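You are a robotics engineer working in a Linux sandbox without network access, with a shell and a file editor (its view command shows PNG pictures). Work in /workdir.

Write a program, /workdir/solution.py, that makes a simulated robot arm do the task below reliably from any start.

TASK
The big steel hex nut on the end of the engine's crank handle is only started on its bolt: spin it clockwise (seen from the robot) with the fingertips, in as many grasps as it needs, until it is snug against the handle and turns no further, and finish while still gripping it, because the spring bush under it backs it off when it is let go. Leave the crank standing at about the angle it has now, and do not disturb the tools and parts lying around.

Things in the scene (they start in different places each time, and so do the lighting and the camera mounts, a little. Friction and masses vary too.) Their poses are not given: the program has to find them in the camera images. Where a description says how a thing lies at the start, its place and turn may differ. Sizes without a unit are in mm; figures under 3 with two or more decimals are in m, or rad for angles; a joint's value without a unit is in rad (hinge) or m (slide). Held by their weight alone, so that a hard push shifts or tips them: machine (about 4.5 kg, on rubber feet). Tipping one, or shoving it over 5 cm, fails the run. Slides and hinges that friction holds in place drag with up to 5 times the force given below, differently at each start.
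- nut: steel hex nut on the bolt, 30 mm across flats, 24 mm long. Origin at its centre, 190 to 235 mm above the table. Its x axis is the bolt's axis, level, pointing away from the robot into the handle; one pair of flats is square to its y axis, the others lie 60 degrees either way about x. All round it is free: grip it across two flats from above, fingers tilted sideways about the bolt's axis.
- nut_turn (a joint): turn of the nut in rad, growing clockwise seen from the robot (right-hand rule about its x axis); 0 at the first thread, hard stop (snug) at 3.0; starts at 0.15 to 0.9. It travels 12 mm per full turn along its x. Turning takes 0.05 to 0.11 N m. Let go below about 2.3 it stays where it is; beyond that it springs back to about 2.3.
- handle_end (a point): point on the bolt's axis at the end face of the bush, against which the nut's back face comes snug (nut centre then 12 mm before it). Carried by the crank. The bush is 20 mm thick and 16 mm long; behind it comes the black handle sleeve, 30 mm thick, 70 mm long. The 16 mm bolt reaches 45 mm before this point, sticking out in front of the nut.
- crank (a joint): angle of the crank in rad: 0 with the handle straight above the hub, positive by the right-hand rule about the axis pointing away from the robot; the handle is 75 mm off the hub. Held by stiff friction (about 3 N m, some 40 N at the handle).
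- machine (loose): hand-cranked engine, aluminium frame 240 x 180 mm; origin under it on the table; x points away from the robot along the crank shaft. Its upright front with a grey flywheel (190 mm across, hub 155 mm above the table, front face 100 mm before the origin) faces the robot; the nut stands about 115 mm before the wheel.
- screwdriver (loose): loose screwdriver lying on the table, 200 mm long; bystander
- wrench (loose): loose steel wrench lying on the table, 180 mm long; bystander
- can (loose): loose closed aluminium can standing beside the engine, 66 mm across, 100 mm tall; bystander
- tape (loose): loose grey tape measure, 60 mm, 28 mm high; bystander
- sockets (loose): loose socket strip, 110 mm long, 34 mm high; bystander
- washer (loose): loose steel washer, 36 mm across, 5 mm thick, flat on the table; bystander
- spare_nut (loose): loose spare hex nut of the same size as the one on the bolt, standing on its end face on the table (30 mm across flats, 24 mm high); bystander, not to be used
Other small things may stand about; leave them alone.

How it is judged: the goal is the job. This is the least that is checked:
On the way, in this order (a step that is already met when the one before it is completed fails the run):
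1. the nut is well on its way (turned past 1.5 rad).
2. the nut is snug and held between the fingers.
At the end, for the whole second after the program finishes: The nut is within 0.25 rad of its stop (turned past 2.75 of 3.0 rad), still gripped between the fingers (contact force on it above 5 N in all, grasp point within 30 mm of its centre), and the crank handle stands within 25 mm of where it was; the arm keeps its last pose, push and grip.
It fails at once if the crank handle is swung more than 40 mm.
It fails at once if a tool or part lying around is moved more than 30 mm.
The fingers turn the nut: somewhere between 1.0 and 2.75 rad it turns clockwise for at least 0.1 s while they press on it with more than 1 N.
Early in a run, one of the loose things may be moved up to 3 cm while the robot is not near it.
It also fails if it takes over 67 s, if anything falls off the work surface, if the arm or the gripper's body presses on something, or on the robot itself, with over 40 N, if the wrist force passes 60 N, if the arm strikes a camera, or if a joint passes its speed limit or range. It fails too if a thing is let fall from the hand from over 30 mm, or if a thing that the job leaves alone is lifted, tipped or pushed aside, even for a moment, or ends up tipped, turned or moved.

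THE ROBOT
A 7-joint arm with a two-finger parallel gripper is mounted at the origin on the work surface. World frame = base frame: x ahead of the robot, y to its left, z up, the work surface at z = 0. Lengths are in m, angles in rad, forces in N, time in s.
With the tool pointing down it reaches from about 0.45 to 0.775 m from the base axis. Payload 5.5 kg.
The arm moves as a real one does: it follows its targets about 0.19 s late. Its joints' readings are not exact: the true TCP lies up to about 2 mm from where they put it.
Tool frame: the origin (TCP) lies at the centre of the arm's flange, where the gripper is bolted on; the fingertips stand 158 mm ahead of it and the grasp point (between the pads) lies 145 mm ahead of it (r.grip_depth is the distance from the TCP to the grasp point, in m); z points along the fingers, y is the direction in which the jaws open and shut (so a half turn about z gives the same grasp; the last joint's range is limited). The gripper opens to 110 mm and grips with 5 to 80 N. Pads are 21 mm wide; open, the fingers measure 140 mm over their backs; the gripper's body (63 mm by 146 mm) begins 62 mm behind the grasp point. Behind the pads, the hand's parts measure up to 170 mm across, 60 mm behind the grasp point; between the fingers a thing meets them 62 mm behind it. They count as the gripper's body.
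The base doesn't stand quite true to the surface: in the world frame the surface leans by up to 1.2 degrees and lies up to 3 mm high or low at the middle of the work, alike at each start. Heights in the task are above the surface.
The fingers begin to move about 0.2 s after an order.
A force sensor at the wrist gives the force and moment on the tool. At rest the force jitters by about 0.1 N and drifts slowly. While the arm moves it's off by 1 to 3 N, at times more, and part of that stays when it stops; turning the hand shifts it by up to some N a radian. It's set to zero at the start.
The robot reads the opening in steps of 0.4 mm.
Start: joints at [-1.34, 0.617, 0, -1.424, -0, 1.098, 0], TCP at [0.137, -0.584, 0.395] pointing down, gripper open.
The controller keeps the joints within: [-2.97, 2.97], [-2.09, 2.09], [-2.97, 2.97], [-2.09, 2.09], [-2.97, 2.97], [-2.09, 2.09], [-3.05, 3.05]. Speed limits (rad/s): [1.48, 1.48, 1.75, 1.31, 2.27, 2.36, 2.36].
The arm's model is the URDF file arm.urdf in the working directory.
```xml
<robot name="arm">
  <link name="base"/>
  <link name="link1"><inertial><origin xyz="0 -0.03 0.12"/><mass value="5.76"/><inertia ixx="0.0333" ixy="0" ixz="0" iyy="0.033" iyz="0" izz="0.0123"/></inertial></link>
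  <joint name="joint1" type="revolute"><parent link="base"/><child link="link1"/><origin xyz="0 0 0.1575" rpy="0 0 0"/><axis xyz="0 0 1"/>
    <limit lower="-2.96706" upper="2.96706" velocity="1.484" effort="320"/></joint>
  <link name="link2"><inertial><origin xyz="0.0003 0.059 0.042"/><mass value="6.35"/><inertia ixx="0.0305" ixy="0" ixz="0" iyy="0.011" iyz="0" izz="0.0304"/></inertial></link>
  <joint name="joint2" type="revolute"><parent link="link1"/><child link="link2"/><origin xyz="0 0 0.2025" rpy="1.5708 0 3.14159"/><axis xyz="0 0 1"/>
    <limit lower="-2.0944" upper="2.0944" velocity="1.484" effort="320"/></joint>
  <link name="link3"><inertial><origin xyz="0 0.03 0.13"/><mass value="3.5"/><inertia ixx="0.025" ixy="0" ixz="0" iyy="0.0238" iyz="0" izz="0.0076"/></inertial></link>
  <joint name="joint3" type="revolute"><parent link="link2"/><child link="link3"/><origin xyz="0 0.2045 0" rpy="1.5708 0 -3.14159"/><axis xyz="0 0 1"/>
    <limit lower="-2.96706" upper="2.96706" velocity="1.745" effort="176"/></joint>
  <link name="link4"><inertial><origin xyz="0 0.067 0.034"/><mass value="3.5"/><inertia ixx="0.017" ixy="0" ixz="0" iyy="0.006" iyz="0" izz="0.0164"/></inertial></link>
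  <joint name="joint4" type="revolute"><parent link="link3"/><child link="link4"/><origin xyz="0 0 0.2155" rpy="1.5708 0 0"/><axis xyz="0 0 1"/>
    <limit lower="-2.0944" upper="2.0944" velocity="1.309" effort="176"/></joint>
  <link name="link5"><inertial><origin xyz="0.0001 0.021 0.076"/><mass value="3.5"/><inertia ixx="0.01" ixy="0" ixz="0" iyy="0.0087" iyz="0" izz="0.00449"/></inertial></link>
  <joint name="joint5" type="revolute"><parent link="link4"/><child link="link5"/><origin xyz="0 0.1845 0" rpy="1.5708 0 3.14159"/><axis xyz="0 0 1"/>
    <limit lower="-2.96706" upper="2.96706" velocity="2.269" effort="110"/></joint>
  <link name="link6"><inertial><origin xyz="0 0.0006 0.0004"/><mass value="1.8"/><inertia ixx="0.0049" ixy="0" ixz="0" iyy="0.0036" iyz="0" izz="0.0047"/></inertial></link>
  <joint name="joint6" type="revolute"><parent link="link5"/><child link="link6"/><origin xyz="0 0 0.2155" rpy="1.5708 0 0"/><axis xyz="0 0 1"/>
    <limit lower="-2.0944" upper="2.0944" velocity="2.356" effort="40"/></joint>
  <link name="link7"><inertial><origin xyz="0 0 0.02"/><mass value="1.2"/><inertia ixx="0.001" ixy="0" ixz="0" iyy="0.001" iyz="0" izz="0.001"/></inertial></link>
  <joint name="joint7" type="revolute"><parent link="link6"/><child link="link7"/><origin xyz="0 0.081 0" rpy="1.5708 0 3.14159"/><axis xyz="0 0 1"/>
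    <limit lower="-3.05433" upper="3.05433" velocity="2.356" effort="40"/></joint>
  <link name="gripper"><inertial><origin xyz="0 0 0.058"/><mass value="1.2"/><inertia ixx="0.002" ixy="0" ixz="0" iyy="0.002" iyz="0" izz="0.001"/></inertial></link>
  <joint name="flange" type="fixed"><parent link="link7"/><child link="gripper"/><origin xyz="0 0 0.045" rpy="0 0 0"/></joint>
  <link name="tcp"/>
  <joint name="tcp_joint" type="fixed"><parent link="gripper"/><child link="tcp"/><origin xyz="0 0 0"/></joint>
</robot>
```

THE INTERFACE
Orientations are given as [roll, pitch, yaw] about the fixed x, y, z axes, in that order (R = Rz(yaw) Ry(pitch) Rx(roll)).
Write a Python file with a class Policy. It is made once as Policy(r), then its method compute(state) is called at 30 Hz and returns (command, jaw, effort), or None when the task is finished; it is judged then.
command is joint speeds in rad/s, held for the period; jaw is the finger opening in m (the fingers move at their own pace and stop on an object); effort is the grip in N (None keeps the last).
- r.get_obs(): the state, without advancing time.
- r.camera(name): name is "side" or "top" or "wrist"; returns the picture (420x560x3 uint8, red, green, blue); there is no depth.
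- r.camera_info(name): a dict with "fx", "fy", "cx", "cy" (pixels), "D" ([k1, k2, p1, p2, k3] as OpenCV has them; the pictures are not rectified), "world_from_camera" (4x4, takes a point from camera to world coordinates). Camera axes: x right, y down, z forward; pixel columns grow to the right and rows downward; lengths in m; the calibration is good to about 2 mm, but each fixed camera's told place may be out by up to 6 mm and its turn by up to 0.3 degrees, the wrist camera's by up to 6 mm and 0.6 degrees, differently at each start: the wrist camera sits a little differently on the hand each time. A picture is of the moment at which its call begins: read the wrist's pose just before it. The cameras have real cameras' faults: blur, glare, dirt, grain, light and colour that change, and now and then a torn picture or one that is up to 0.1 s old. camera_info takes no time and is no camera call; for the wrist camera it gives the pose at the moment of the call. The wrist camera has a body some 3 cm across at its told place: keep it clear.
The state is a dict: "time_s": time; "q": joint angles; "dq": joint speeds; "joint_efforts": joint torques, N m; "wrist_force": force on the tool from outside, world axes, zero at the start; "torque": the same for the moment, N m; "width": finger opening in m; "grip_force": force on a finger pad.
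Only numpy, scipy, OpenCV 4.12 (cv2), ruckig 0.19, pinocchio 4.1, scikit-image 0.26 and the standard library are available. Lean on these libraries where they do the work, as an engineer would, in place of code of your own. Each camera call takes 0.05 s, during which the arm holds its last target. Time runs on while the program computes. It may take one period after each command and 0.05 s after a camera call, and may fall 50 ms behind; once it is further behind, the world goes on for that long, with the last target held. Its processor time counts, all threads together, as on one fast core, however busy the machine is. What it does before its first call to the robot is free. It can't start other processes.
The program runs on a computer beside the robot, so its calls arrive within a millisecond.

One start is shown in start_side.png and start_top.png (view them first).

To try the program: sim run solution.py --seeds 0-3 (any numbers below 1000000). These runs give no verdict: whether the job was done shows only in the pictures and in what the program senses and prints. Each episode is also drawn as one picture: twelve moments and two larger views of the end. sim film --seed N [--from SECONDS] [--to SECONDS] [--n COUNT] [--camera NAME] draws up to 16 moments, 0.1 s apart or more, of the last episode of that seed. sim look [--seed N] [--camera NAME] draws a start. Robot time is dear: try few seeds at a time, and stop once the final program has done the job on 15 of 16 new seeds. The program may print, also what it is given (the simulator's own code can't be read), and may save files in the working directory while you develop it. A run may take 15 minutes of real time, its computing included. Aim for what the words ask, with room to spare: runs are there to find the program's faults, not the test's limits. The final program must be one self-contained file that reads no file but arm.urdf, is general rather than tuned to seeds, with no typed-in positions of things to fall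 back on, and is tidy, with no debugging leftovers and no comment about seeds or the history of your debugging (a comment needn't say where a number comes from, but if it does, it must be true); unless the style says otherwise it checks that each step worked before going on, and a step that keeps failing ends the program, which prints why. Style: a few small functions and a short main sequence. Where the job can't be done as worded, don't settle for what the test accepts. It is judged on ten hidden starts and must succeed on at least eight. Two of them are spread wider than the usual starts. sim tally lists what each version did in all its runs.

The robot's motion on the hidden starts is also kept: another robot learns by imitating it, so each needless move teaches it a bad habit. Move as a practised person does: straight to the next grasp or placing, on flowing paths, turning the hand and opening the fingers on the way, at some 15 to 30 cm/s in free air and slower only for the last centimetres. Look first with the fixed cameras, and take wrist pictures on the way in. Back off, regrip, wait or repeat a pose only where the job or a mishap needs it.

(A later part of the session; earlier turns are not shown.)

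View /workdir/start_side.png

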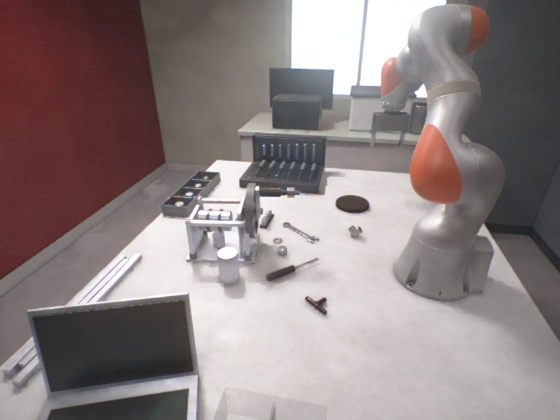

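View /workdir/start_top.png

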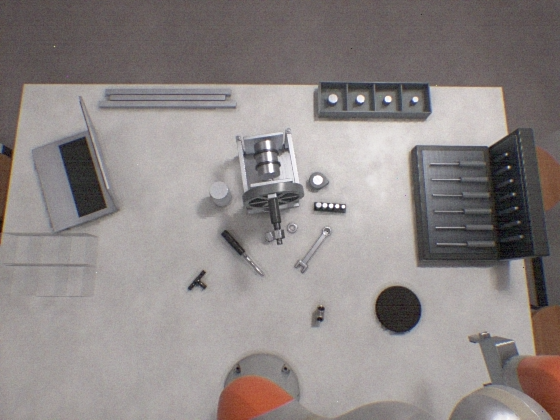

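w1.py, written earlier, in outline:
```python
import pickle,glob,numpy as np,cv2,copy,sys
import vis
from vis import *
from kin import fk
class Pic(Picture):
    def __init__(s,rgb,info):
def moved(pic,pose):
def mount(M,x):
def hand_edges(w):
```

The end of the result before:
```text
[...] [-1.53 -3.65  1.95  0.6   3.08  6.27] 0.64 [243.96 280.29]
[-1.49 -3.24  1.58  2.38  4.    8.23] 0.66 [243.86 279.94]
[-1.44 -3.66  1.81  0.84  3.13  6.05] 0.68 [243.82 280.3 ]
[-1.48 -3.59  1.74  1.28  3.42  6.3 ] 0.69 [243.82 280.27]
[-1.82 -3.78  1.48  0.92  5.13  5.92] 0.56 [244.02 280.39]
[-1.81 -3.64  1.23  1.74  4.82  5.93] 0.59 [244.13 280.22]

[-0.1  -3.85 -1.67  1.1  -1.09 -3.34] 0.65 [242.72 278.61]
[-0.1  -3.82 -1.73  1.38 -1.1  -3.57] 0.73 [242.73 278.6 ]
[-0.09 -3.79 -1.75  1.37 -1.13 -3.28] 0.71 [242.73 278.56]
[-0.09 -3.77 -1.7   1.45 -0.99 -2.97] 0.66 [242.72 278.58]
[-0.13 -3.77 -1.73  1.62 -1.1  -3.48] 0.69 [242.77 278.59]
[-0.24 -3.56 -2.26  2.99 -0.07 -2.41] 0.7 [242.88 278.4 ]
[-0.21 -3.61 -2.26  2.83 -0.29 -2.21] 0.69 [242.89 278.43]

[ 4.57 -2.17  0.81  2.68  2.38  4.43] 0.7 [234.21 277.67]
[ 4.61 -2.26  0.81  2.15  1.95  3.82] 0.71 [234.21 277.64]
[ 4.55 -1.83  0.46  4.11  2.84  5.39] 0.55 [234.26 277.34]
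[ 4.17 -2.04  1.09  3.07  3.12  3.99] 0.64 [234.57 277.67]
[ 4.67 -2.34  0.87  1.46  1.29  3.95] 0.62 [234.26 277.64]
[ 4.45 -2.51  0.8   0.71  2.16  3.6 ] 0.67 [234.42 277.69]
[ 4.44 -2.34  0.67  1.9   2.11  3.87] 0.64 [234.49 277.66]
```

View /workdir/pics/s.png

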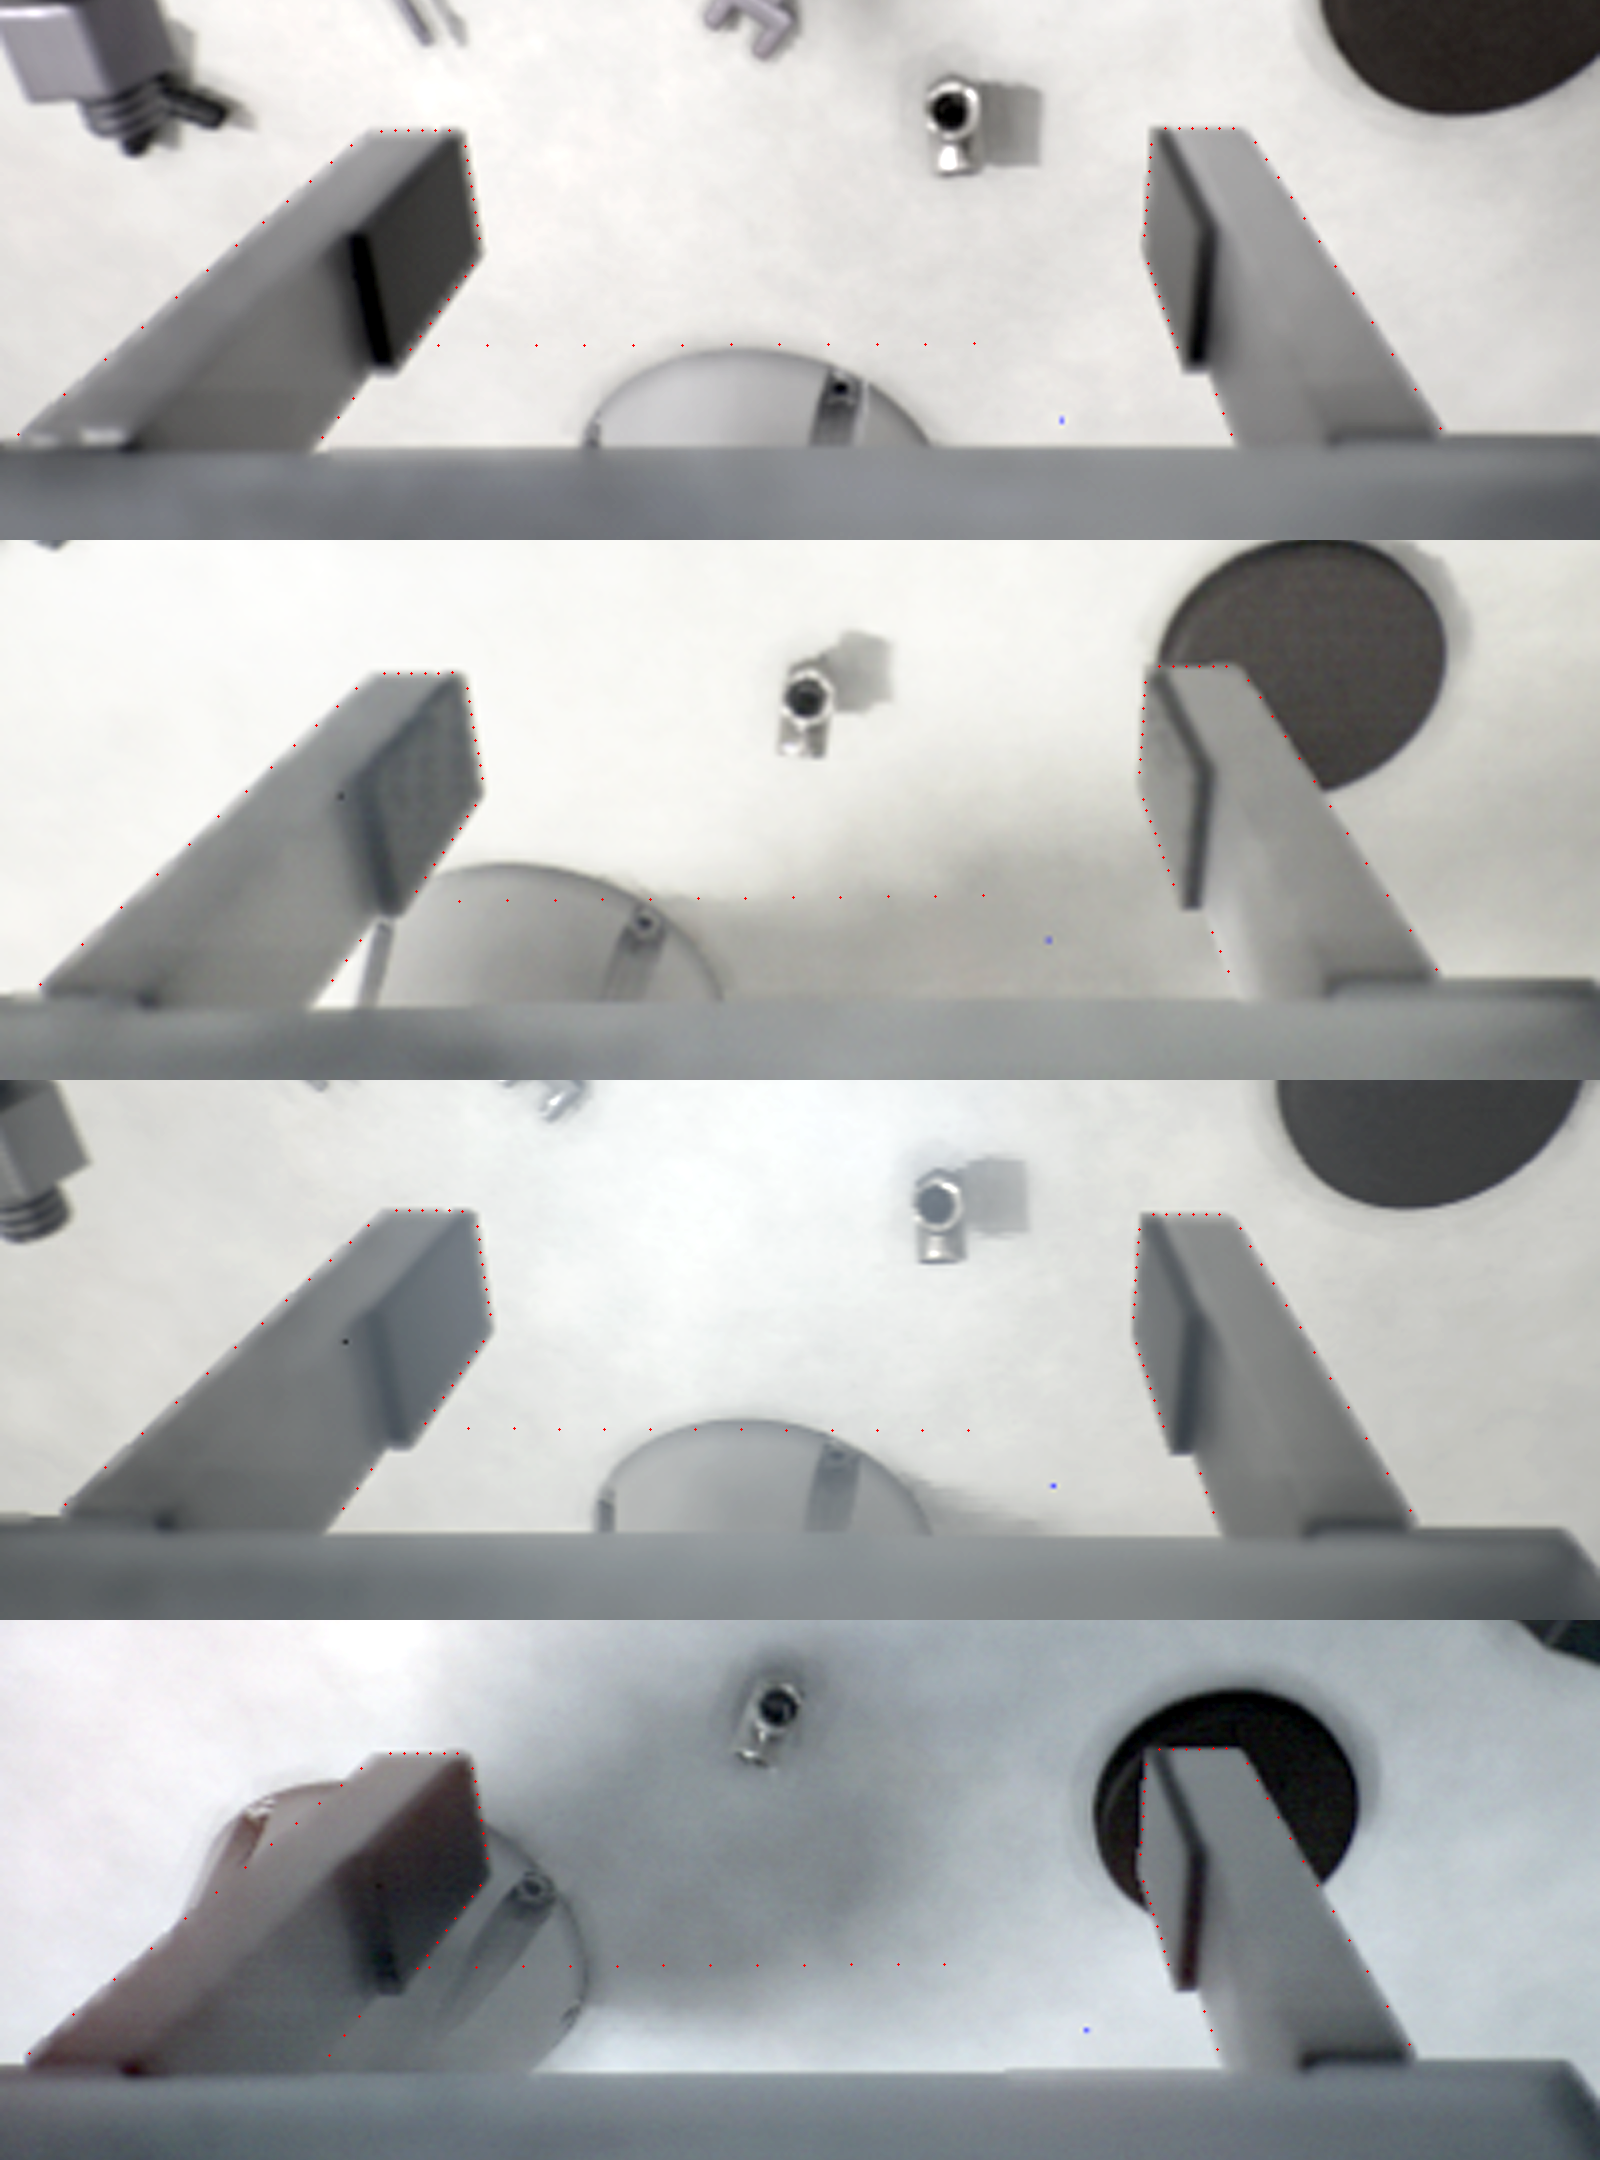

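```bash
cd /workdir; sed -i '/e.append(line(\[-.0315/d' w1.py; cat > w2.py <<'E'
from w1 import *
FLAT=np.pi/3;LEAD=.012/2/np.pi;RC=.015/np.cos(FLAT/2);O=np.zeros(3)
def nut_edges(eye,phase,gap):
    e=[];a=phase+FLAT*np.arange(7);c=RC*np.c_[0*a,-np.sin(a),np.cos(a)]
    seen=(c[:-1]+c[1:])@eye/.03>.015
    b,f=c-gap*X,c-(gap+.024)*X
    for k in range(6):
        if seen[k] or seen[k-1]:e.append(line(b[k],f[k],6))
        if seen[k] or eye[0]>0:e.append(line(b[k],b[k+1],5))
        if seen[k]:e.append(line(f[k],f[k+1],5))
    e=np.vstack(e);keep=np.ones(len(e),bool)
    for x,r in((0,.011),(.008,.011),(.016,.016),(.03,.016),(.045,.016)):
        s=(x-e[:,:1])/(eye[0]-e[:,:1]);keep&=(np.linalg.norm((e[:,:3]+s*(eye-e[:,:3]))[:,1:],axis=1)>r)|(s[:,0]<0)
    return e[keep]
def sleeve_edges(eye):
    a,_=bearing(O,eye)
    return np.vstack(flanks(O,.015,.019,.083,eye,16)+flanks(O,.01,.001,.009,eye,3)+[arc(.016*X,.015,a,1.3,8),arc(.086*X,.015,a,1.1,8)])
def wheel_edges(eye,crank):
    h=-.075*radial(crank);a,d=bearing(h,eye)
    return np.vstack([arc(h+x*X,.095,a,np.arccos(.095/d),12) for x in(.098,.124)]+flanks(h,.095,.101,.121,eye,4))
def view(pic,x,tool,wheel=True):
    R=rot(Z,x[3])@rot(Y,x[4]);eye=eye_of(pic,R,x[:3]);t=(x[6]-x[5])
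    E=np.vstack([sleeve_edges(eye),nut_edges(eye,x[6],(3-t)*LEAD)]+[wheel_edges(eye,x[5])]*wheel)
    P,T=place(E,R,x[:3]);return P,T
def fit2(pic,tool,x0,sig,reaches):
    x=x0.copy()
    for reach in reaches:
        R=rot(Z,x[3])@rot(Y,x[4]);eye=eye_of(pic,R,x[:3]);gap=(3-x[6]+x[5])*LEAD
        parts=[sleeve_edges(eye),nut_edges(eye,x[6],gap),wheel_edges(eye,x[5])];x1=x.copy()
        def pl(x):
            R=rot(Z,x[3])@rot(Y,x[4])
            o=[place(E,R@rot(X,a),x[:3]) for E,a in zip(parts,(0,x[6]-x1[6],x[5]-x1[5]))]
            return np.vstack([a[0] for a in o]),np.vstack([a[1] for a in o])
        P,T=pl(x);keep=pic.project(P)[:,1]<pic.project(tool[:3,:3]@[-.0315,0,.0694]+tool[:3,3])[1]-4
        uv,n,w0=snap(pic,P,T,reach);w0*=keep
        res=lambda x:((pic.project(pl(x)[0])-uv)*n).sum(1)
        r=res(x);J=np.array([res(x+d)-r for d in np.diag(sig)*.01]).T/.01;z=(x-x0)/sig;d=0*z
        for _ in range(4):
            w=w0/(1+((r+J@d)/(.3*reach))**2);H=J.T*w@J+np.eye(len(x));d=-np.linalg.solve(H,J.T@(w*r)+z)
        x=x+d*sig
    a,b=len(parts[0]),len(parts[1])
    return x,(w[:a].mean(),w[a:a+b].mean(),w[a+b:].mean()),pl(x)[0],np.sqrt(np.diag(np.linalg.inv(H)))*sig
if __name__=='__main__':
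    t=[]
    for f in sorted(glob.glob('data/w_*')):
        d=pickle.load(open(f,'rb'));e=d['x'];print()
        ms=[calib(Pic(*p[:2]),p[2]['q'],.11) for p in d['pics'][2:9:2]];M=mount(ms[0][-1],np.median([m[0] for m in ms],0))
        x0=np.r_[e[:3]+HUB+rot(Z,e[3])@(.075*radial(e[4])-.198*X),e[3],0,e[4],e[4]+.5]
        for k,(im,i,o,g) in list(enumerate(d['pics']))[-18:]:
            tool=fk(o['q']);pic=moved(Pic(im,i),tool@M)
            R=rot(Z,x0[3]);eye=eye_of(pic,R,x0[:3]);sh=np.stack(np.meshgrid(*[np.arange(-.04,.04,.0015)]*2,[0]),-1).reshape(-1,3)@tool[:3,:3].T
            s=pic.sweep(*place(np.vstack([sleeve_edges(eye),wheel_edges(eye,x0[5])]),R,x0[:3]),sh);x=x0.copy();x[:3]+=sh[s.argmax()]
            sig=np.array([.005,.005,.005,.02,.012,.05,.3])
            best=max([fit2(pic,tool,np.r_[x[:6],x[5]+tt],sig,(5,3,2,2)) for tt in(.1,.35,.6,.85)],key=lambda b:b[1][1])
            x=best[0];print(k,g[5:],round(np.abs(o['dq']).max(),2),(x[:3]-x0[:3])@R*1e3,np.degrees(x[3:]-x0[3:]+[0,0,0,.5]),np.array(best[1]),round(s.max(),2),best[3][:3]*1e3)
            if k-len(d['pics']) in(-14,-9,-4,-1):t.append(draw(pic,best[2],x[:3]+.04*R[:,0],150,1.7 if 0 else 2))
    sheet(t,4)
E
python w2.py 1
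```

View /workdir/pics/s.png

```text

7 [0.   0.11] 0.42 [-2.31  0.    9.52] [-1.08  2.15 -0.26 31.73] [0.33 0.6  0.39] 0.51 [0.26 0.55 0.7 ]
8 [0.   0.11] 0.34 [-3.49  1.83  7.42] [-0.38  1.16  0.03 28.57] [0.48 0.55 0.31] 0.56 [0.34 0.31 0.7 ]
9 [0.   0.11] 0.13 [-2.72  1.61  8.77] [-0.68  1.1   5.76 26.31] [0.52 0.56 0.27] 0.53 [0.24 0.18 0.58]
10 [0.   0.11] 0.07 [-2.88  1.57  8.59] [-0.85  0.97  2.57 26.47] [0.54 0.55 0.32] 0.54 [0.22 0.17 0.56]
11 [0.   0.11] 0.06 [-2.93  1.58  8.74] [-0.84  0.96  2.72 27.21] [0.5  0.57 0.3 ] 0.54 [0.23 0.17 0.56]
12 [0.   0.09] 0.09 [-3.01  1.56  8.73] [-0.8   0.98  2.66 26.85] [0.5  0.6  0.27] 0.54 [0.24 0.17 0.56]
13 [0.   0.05] 0.29 [-3.79  1.5   8.28] [-0.78  0.63  2.48 35.29] [0.45 0.63 0.28] 0.54 [0.21 0.15 0.43]
14 [0.   0.05] 0.06 [-3.66  1.56  7.78] [-0.7   1.02  5.21 34.16] [0.54 0.67 0.2 ] 0.53 [0.2  0.13 0.35]
15 [0.   0.05] 0.05 [-3.56  1.55  8.54] [-0.82  1.19  5.51 34.46] [0.57 0.66 0.2 ] 0.51 [0.19 0.12 0.33]
16 [-0.06  0.03] 0.13 [-4.75  1.72  6.84] [-0.89  0.4   2.09 33.31] [0.48 0.66 0.22] 0.5 [0.19 0.13 0.33]
17 [-0.3  0. ] 0.65 [-4.84  1.67  6.56] [-0.95  0.53  5.25 31.46] [0.46 0.51 0.23] 0.48 [0.17 0.12 0.28]
18 [-0.48  0.  ] 0.44 [-1.73 -0.09  2.12] [ 0.22 -0.09  2.44 33.28] [0.24 0.33 0.11] 0.48 [0.13 0.15 0.31]
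19 [-0.5  0. ] 0.05 [-1.41 -0.3   2.6 ] [ 0.58 -0.08  1.39 28.73] [0.27 0.25 0.08] 0.49 [0.12 0.25 0.29]
20 [-0.5  0. ] 0.01 [-6.26  1.74  4.97] [-0.9   1.2  -0.19 33.61] [0.44 0.32 0.12] 0.49 [0.14 0.14 0.26]
21 [-0.19  0.  ] 0.55 [-1.32  0.13  2.65] [-0.39 -0.29  3.26 34.16] [0.32 0.35 0.12] 0.47 [0.14 0.15 0.32]
22 [0.39 0.  ] 1.01 [-6.41  1.86  5.19] [-1.21 -0.4   1.78 34.43] [0.47 0.43 0.05] 0.47 [0.17 0.16 0.22]
23 [0.5 0. ] 0.06 [-5.44  2.03  6.09] [-0.74  1.84  1.74 31.62] [0.57 0.45 0.02] 0.44 [0.18 0.23 0.21]
24 [0.5 0. ] 0.05 [-5.33  1.98  6.11] [-0.7   1.84  1.85 33.71] [0.61 0.45 0.02] 0.44 [0.17 0.22 0.21]

5 [0.   0.11] 0.41 [-9.49  2.57  3.97] [ 0.   -0.26  0.42 49.62] [0.35 0.36 0.02] 0.26 [0.35 1.5  1.69]
6 [0.   0.11] 0.43 [-8.47  4.44 -2.08] [ 0.05  0.08 -2.   49.73] [0.45 0.35 0.17] 0.53 [0.25 0.52 0.93]
7 [0.   0.11] 0.31 [-9.16 -0.58  6.55] [-0.48  0.49 -1.44 47.27] [0.44 0.51 0.31] 0.61 [0.24 0.26 0.64]
8 [0.   0.11] 0.09 [-8.31 -0.87  7.33] [-0.4   0.58 -1.58 44.76] [0.56 0.49 0.21] 0.56 [0.3  0.2  0.72]
9 [0.   0.11] 0.07 [-7.92 -0.96  7.77] [-0.35  0.5  -1.66 44.28] [0.48 0.48 0.25] 0.56 [0.32 0.2  0.73]
10 [0.   0.09] 0.09 [-7.88 -0.97  8.03] [-0.35  0.55 -1.77 44.4 ] [0.48 0.47 0.23] 0.55 [0.32 0.21 0.74]
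11 [0.   0.05] 0.28 [-9.38 -0.74  5.93] [ 0.1   1.31 -0.98 44.22] [0.63 0.45 0.27] 0.57 [0.23 0.17 0.51]
12 [0.   0.05] 0.05 [-8.97 -0.83  5.28] [ 0.29  0.61 -0.99 -6.08] [0.71 0.4  0.29] 0.58 [0.18 0.15 0.37]
13 [0.   0.05] 0.05 [-8.93 -0.87  5.64] [ 0.29  0.67 -0.98 -6.83] [0.69 0.4  0.28] 0.58 [0.18 0.15 0.36]
14 [-0.06  0.03] 0.12 [-9.23 -0.95  7.47] [ 0.22  1.53 -0.94 44.09] [0.61 0.54 0.32] 0.59 [0.16 0.14 0.34]
15 [-0.3  0. ] 0.67 [-9.41 -0.55  5.67] [-0.    1.03  0.09 44.  ] [0.48 0.38 0.2 ] 0.56 [0.17 0.13 0.4 ]
16 [-0.48  0.  ] 0.58 [-9.06 -1.04  7.31] [ 0.37  0.48  2.25 42.31] [0.5  0.4  0.11] 0.5 [0.19 0.12 0.27]
17 [-0.5  0. ] 0.07 [-8.59 -1.16  5.77] [ 0.19  0.65  0.8  -6.53] [0.42 0.35 0.18] 0.49 [0.19 0.13 0.25]
18 [-0.5  0. ] 0.0 [-8.58 -1.24  6.01] [ 0.3   0.81  0.53 -7.21] [0.49 0.37 0.17] 0.49 [0.19 0.12 0.24]
19 [-0.19  0.  ] 0.69 [-8.95 -1.26  5.76] [ 0.27 -0.13  2.58 -5.6 ] [0.47 0.42 0.1 ] 0.51 [0.18 0.12 0.25]
20 [0.39 0.  ] 0.71 [-9.41  0.21  4.2 ] [-0.39  0.43  0.69 46.3 ] [0.5  0.3  0.21] 0.52 [0.14 0.19 0.28]
21 [0.5 0. ] 0.05 [-9.45  0.27  5.11] [ 0.    0.73 -0.39 44.5 ] [0.59 0.33 0.24] 0.51 [0.12 0.18 0.24]
22 [0.5 0. ] 0.05 [-9.69 -0.06  5.66] [ 0.27  1.19  1.77 44.19] [0.63 0.38 0.17] 0.51 [0.11 0.18 0.24]

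7 [0.   0.11] 0.42 [-6.33 -6.74  5.35] [-0.52  0.77  3.27 40.6 ] [0.46 0.57 0.36] 0.55 [0.26 0.6  0.64]
8 [0.   0.11] 0.41 [-5.96 -5.56  6.81] [-0.17  0.09 -2.07 34.66] [0.53 0.56 0.46] 0.61 [0.22 0.31 0.56]
9 [0.   0.11] 0.22 [-6.29 -5.01  7.66] [-0.39  0.25 -1.2  42.73] [0.46 0.56 0.42] 0.62 [0.19 0.2  0.56]
10 [0.   0.11] 0.07 [-6.36 -4.74  7.89] [-0.5   0.16 -1.07 44.46] [0.52 0.62 0.44] 0.63 [0.18 0.17 0.54]
11 [0.   0.11] 0.06 [-6.29 -4.72  8.03] [-0.38  0.13 -1.3  43.16] [0.53 0.58 0.44] 0.63 [0.18 0.17 0.55]
12 [0.   0.09] 0.08 [-6.61 -4.68  7.16] [-0.31  0.63  0.39 42.63] [0.57 0.56 0.39] 0.61 [0.17 0.16 0.54]
13 [0.   0.05] 0.28 [-7.09 -4.57  6.42] [-0.55  0.93  0.54 42.89] [0.57 0.62 0.35] 0.61 [0.14 0.14 0.41]
14 [0.   0.05] 0.05 [-7.19 -4.37  6.17] [-0.48  1.13  1.02 41.8 ] [0.62 0.69 0.43] 0.62 [0.11 0.12 0.31]
15 [0.   0.05] 0.05 [-7.26 -4.35  5.91] [-0.48  1.24  0.8  41.62] [0.66 0.64 0.45] 0.61 [0.12 0.12 0.32]
16 [-0.06  0.03] 0.12 [-7.2  -4.36  6.08] [-0.52  1.13  1.06 41.89] [0.61 0.69 0.4 ] 0.61 [0.12 0.12 0.3 ]
17 [-0.3  0. ] 0.55 [-7.69 -4.31  2.65] [-0.28  1.13  2.14 40.56] [0.59 0.65 0.28] 0.55 [0.13 0.1  0.25]
18 [-0.48  0.  ] 0.37 [-7.13 -3.02  6.09] [-0.5   0.74 -1.   40.88] [0.67 0.68 0.1 ] 0.52 [0.13 0.1  0.21]
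19 [-0.5  0. ] 0.05 [-8.35 -3.07  4.98] [-0.44  0.28  3.49 40.4 ] [0.55 0.52 0.18] 0.49 [0.17 0.1  0.24]
20 [-0.5  0. ] 0.01 [-8.4  -3.09  5.02] [-0.47  0.45  3.19 40.71] [0.54 0.5  0.19] 0.51 [0.16 0.11 0.23]
21 [-0.19  0.  ] 0.46 [-7.17 -3.11  5.9 ] [-0.45  0.66  4.25 41.17] [0.71 0.67 0.12] 0.52 [0.15 0.1  0.21]
22 [0.39 0.  ] 0.94 [-9.46 -4.2   3.12] [-0.33  0.58  0.42 41.32] [0.47 0.53 0.33] 0.57 [0.11 0.12 0.19]
23 [0.5 0. ] 0.06 [-9.27 -4.43  3.78] [-0.4   1.29  1.96 41.18] [0.51 0.49 0.33] 0.58 [0.12 0.16 0.2 ]
24 [0.5 0. ] 0.05 [-9.28 -4.46  3.76] [-0.42  1.33  2.03 41.39] [0.52 0.48 0.33] 0.57 [0.13 0.16 0.2 ]

9 [0.   0.11] 0.43 [  0.33 -10.57  -2.73] [ 0.8  -0.21 -0.86 18.67] [0.35 0.62 0.24] 0.51 [0.35 0.43 0.64]
10 [0.   0.11] 0.43 [  0.83 -10.62  -0.97] [ 0.87  0.21 -0.95 29.14] [0.47 0.59 0.37] 0.59 [0.26 0.24 0.6 ]
11 [0.   0.11] 0.26 [ 1.29 -9.73 -0.51] [ 0.66  0.25 -1.28 26.27] [0.49 0.55 0.33] 0.62 [0.23 0.21 0.7 ]
12 [0.   0.11] 0.09 [ 1.03 -9.41 -1.16] [ 0.4   0.53 -1.42 25.21] [0.57 0.61 0.28] 0.56 [0.19 0.19 0.68]
13 [0.   0.11] 0.08 [ 1.01 -9.52 -1.88] [ 0.57  0.46 -1.64 23.95] [0.61 0.57 0.28] 0.55 [0.19 0.19 0.71]
14 [0.   0.09] 0.09 [ 1.07 -9.52 -2.72] [ 0.53  0.16 -2.06 23.76] [0.62 0.5  0.36] 0.56 [0.18 0.19 0.73]
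15 [0.   0.05] 0.28 [ 0.63 -9.22 -1.86] [ 0.11  0.56 -0.7  25.82] [0.55 0.6  0.23] 0.55 [0.17 0.17 0.54]
16 [0.   0.05] 0.07 [ 0.8  -9.19 -1.63] [ 0.39  0.75 -1.34 25.38] [0.56 0.69 0.22] 0.47 [0.14 0.14 0.38]
17 [0.   0.05] 0.06 [ 0.68 -9.14 -1.4 ] [ 0.12  0.45 -0.98 25.85] [0.53 0.7  0.22] 0.47 [0.15 0.14 0.36]
18 [-0.06  0.03] 0.13 [ 1.01 -9.33 -2.13] [ 0.51  0.86 -2.04 25.03] [0.55 0.69 0.3 ] 0.45 [0.13 0.14 0.35]
19 [-0.3  0. ] 0.64 [ 2.28 -8.67 -0.96] [ 0.05  1.36 -1.39 25.16] [0.56 0.54 0.1 ] 0.4 [0.17 0.11 0.36]
20 [-0.48  0.  ] 0.48 [ 1.02 -8.01 -1.75] [ 0.63  0.63 -1.71 26.44] [0.53 0.52 0.25] 0.32 [0.09 0.11 0.22]
21 [-0.5  0. ] 0.06 [ 1.03 -5.31  1.54] [ 0.33  0.18 -0.18  8.14] [0.33 0.25 0.22] 0.3 [0.12 0.18 0.29]
22 [-0.5  0. ] 0.02 [ 1.12 -7.54 -1.79] [ 0.45  0.91 -2.16 19.43] [0.61 0.49 0.25] 0.3 [0.09 0.12 0.23]
23 [-0.19  0.  ] 0.59 [ 4.3  -7.36  1.38] [ 0.08  0.06  0.95 19.07] [0.36 0.46 0.11] 0.3 [0.21 0.16 0.32]
24 [0.39 0.  ] 0.84 [ 0.36 -9.62 -2.86] [ 0.44  0.91 -1.07 26.  ] [0.57 0.56 0.09] 0.45 [0.14 0.1  0.22]
25 [0.5 0. ] 0.05 [-0.14 -9.75 -3.78] [ 0.21  1.09  0.49 24.52] [0.5  0.6  0.01] 0.42 [0.19 0.12 0.2 ]
26 [0.5 0. ] 0.05 [-0.44 -9.64 -3.97] [ 0.24  1.03 -0.19 24.4 ] [0.51 0.6  0.02] 0.41 [0.19 0.12 0.2 ]
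```

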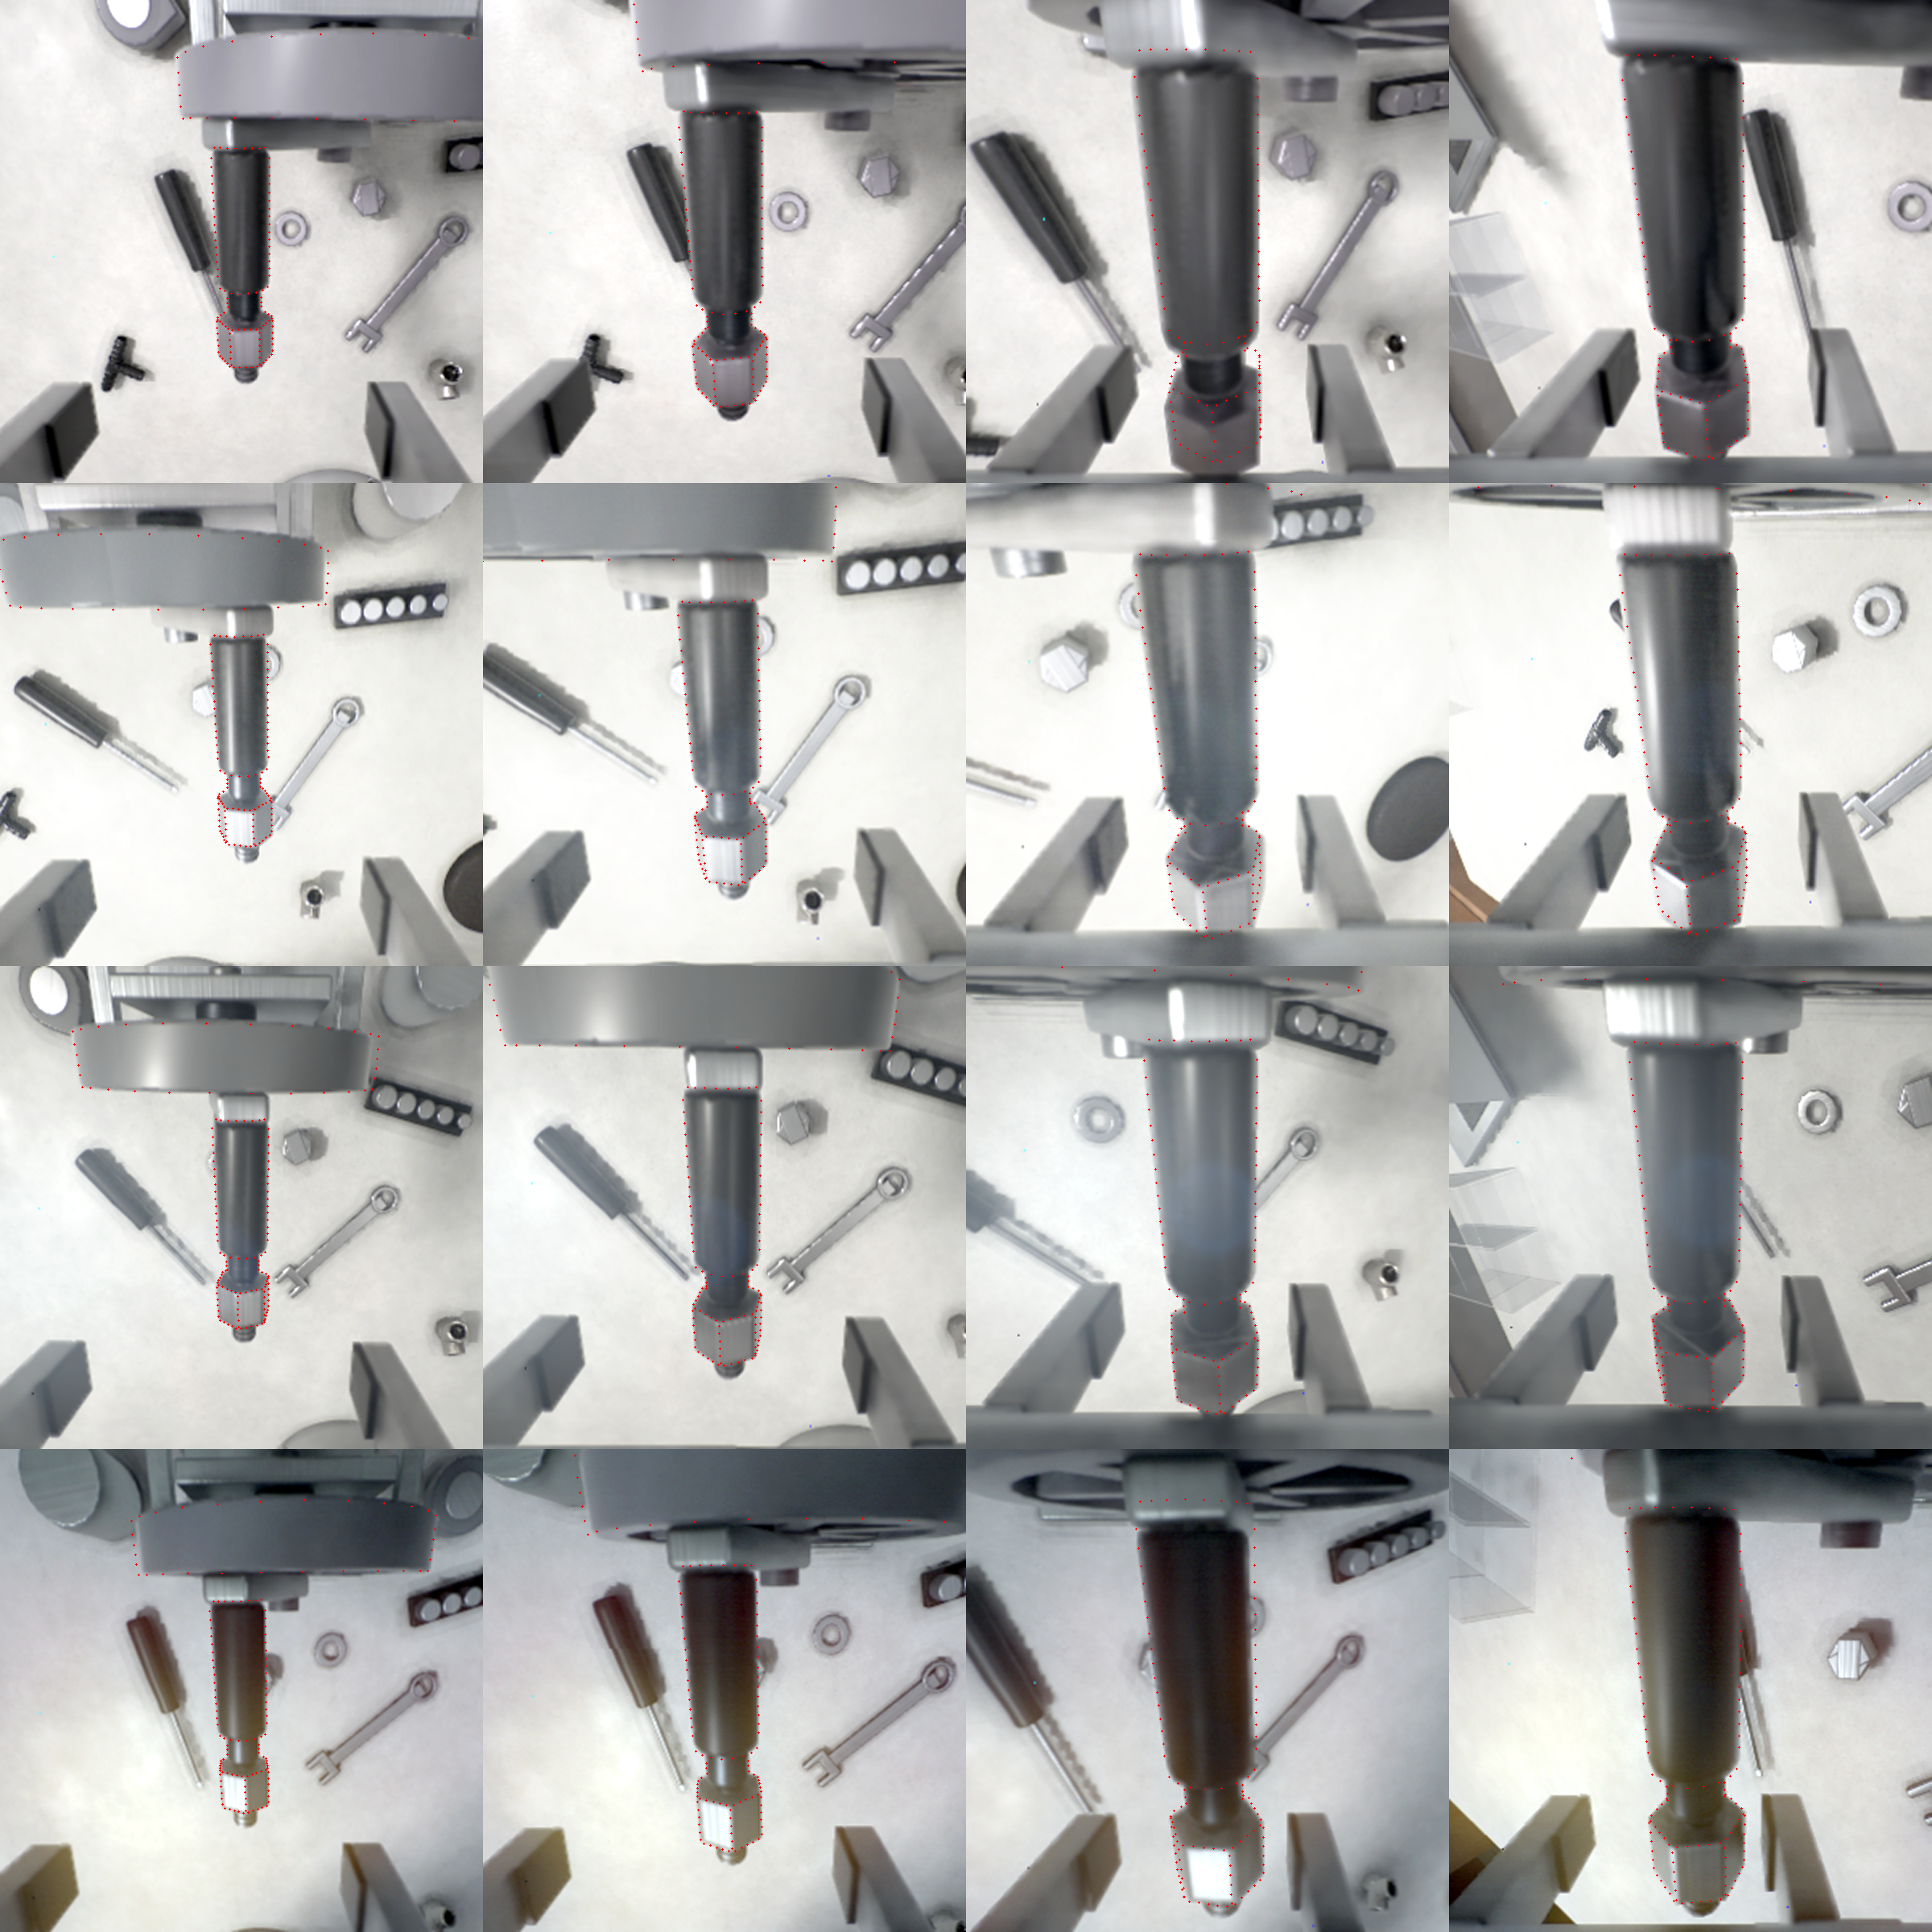

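```bash
cd /workdir; cat > w3.py <<'E'
from w2 import *
import w2
names='sr s0 s1 br wr w0 w1 nr ng nl'.split();D0=np.array([.015,.016,.086,.01,.095,.098,.124,.015,0,.024])
def parts(eye,x,D,ref):
    sr,s0,s1,br,wr,w0,w1,nr,ng,nl=D;e0,x0=ref
    a,_=bearing(O,e0);S=flanks(O,sr,.019,.083,e0,16)+flanks(O,br,.001,.009,e0,3)+[arc(s0*X,sr,a,1.3,8),arc(s1*X,sr,a,1.1,8)]
    h=-.075*radial(x[5]);a,d=bearing(h,e0);W=[arc(h+v*X,wr,a,np.arccos(.095/d),12) for v in(w0,w1)]+flanks(h,wr,w0+.003,w1-.003,e0,4)
    gap=(3-x0[6]+x0[5])*LEAD;N=nut_edges(e0,x0[6],gap);N[:,1:3]*=nr/.015;N[:,0]=(N[:,0]+gap)*nl/.024-gap-ng
    N=np.hstack(place(N,rot(X,x[6]-x0[6]),0));return np.vstack(S+W+[N])
S=[]
init=[[-3.6,1.6,7,-.8,1,2,33],[-9,-.9,6,0,.6,-1,46],[-7.3,-4.3,5.5,-.5,.8,1,41.5],[.8,-9,-2,.3,.6,-1,25]]
for f,ini in zip(sorted(glob.glob('data/w_*')),init):
    d=pickle.load(open(f,'rb'));e=d['x']
    ms=[calib(Pic(*p[:2]),p[2]['q'],.11) for p in d['pics'][2:9:2]];M=mount(ms[0][-1],np.median([m[0] for m in ms],0))
    x0=np.r_[e[:3]+HUB+rot(Z,e[3])@(.075*radial(e[4])-.198*X+np.array(ini[:3])/1e3),np.array([e[3],0,e[4],e[4]])+np.radians(ini[3:])]
    V=[(Pic(im,i),fk(o['q'])) for im,i,o,g in d['pics'][-16:] if np.abs(o['dq']).max()<.14]
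    S.append([x0,np.zeros(6),M,V,x0.copy()])
D=D0.copy();sig=np.r_[[.003]*10,np.tile([.005]*3+[.02,.02,.05,.1]+[.0003]*3+[.002]*3,4)]
z=np.r_[D,np.concatenate([np.r_[s[0],s[1]] for s in S])];z0=z.copy()
for reach in(5,4,3,3,2,2,2):
    Js=[];rs=[];ws=[]
    for j,s in enumerate(S):
        idx=np.r_[:10,10+13*j:23+13*j]
        for pic,tool in s[3]:
            def f(v,ref=None):
                x=v[10:17];p=moved(pic,tool@mount(s[2],v[17:]));R=rot(Z,x[3])@rot(Y,x[4]);eye=eye_of(p,R,x[:3])
                ref=ref or (eye,x);return p,*place(parts(eye,x,v[:10],ref),R,x[:3]),ref
            v=z[idx];p,P,T,ref=f(v);uv,n,w=snap(p,P,T,reach);w*=p.project(P)[:,1]<p.project(tool[:3,:3]@[-.0315,0,.0694]+tool[:3,3])[1]-4
            def res(v):p,P,_,_=f(v,ref);return((p.project(P)-uv)*n).sum(1)
            r=res(v);J=np.zeros((len(r),len(z)));J[:,idx]=np.array([res(v+d)-r for d in np.diag(sig[idx])*.01]).T/.01
            Js.append(J);rs.append(r);ws.append(w)
    J=np.vstack(Js);r=np.concatenate(rs);w0=np.concatenate(ws);d=0*z
    for _ in range(6):
        w=w0/(1+((r+J@d)/(.3*reach))**2);d=-np.linalg.solve(J.T*w@J+np.eye(len(z)),J.T@(w*r)+(z-z0)/sig)
    z=z+d*sig;print(w.mean(),z[:10]*1e3)
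print(names)
for j in range(4):
    v=(z-z0)[10+13*j:23+13*j];print(v[:3]*1e3,np.degrees(v[3:7]),v[7:]*1e3)
E
python w3.py 1; python w3.py 2.2 | tail -6
```

```text
0.6810044076445048 [ 14.9   15.69  85.7   10.24  95.09  98.23 125.8   15.24   1.68  23.76]
0.6594292080024695 [ 14.91  15.64  85.56  10.24  95.08  98.36 126.06  15.27   1.89  23.86]
0.6093526464396453 [ 14.91  15.7   85.53  10.23  95.16  98.46 126.11  15.26   1.91  23.9 ]
0.6107787288940911 [ 14.91  15.75  85.51  10.23  95.18  98.49 126.13  15.26   1.93  23.93]
0.5280728860226342 [ 14.9   15.8   85.54  10.22  95.29  98.49 126.11  15.26   1.94  23.97]
0.5314092644391127 [ 14.89  15.82  85.56  10.21  95.28  98.49 126.1   15.25   1.93  23.98]
0.531354706781409 [ 14.89  15.82  85.58  10.21  95.28  98.49 126.09  15.25   1.92  23.99]
['sr', 's0', 's1', 'br', 'wr', 'w0', 'w1', 'nr', 'ng', 'nl']
[ 1.13  0.34 -0.63] [-0.29  0.44  2.13 -0.47] [-0.3  -0.05  0.11  1.45 -1.03 -0.75]
[-0.66  0.    1.18] [ 0.31  1.1   0.25 -1.3 ] [ 0.08  0.28 -0.57 -6.83 -0.03 -0.98]
[-0.19  0.86 -2.38] [-0.08  0.59  0.33  0.17] [ 0.2  -0.43  0.86 -2.91 -4.54 -0.62]
[-0.16  0.6  -2.78] [ 0.15  0.72 -1.93  0.19] [-0.3  -0.27  0.55 -0.21 -1.96 -1.18]
0.5213391812621336 [ 15.1   15.59  86.02  10.38  94.61  98.7  126.27  15.37   2.16  24.06]
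['sr', 's0', 's1', 'br', 'wr', 'w0', 'w1', 'nr', 'ng', 'nl']
[ 1.4   0.55 -0.54] [-0.36  0.27  3.58 -0.05] [-0.41 -0.13  0.28  0.83 -1.52 -0.25]
[0.46 0.18 1.31] [ 0.25  0.66  0.41 -1.65] [-0.08  0.22 -0.44 -3.44 -0.5  -0.69]
[-0.16  0.83 -2.31] [-0.15  0.22  0.89  0.16] [ 0.13 -0.37  0.74 -2.64 -4.02 -0.39]
[-0.44  0.64 -2.92] [ 0.1   0.47 -2.4  -0.42] [-0.31 -0.24  0.49 -1.04 -1.93 -0.46]
```

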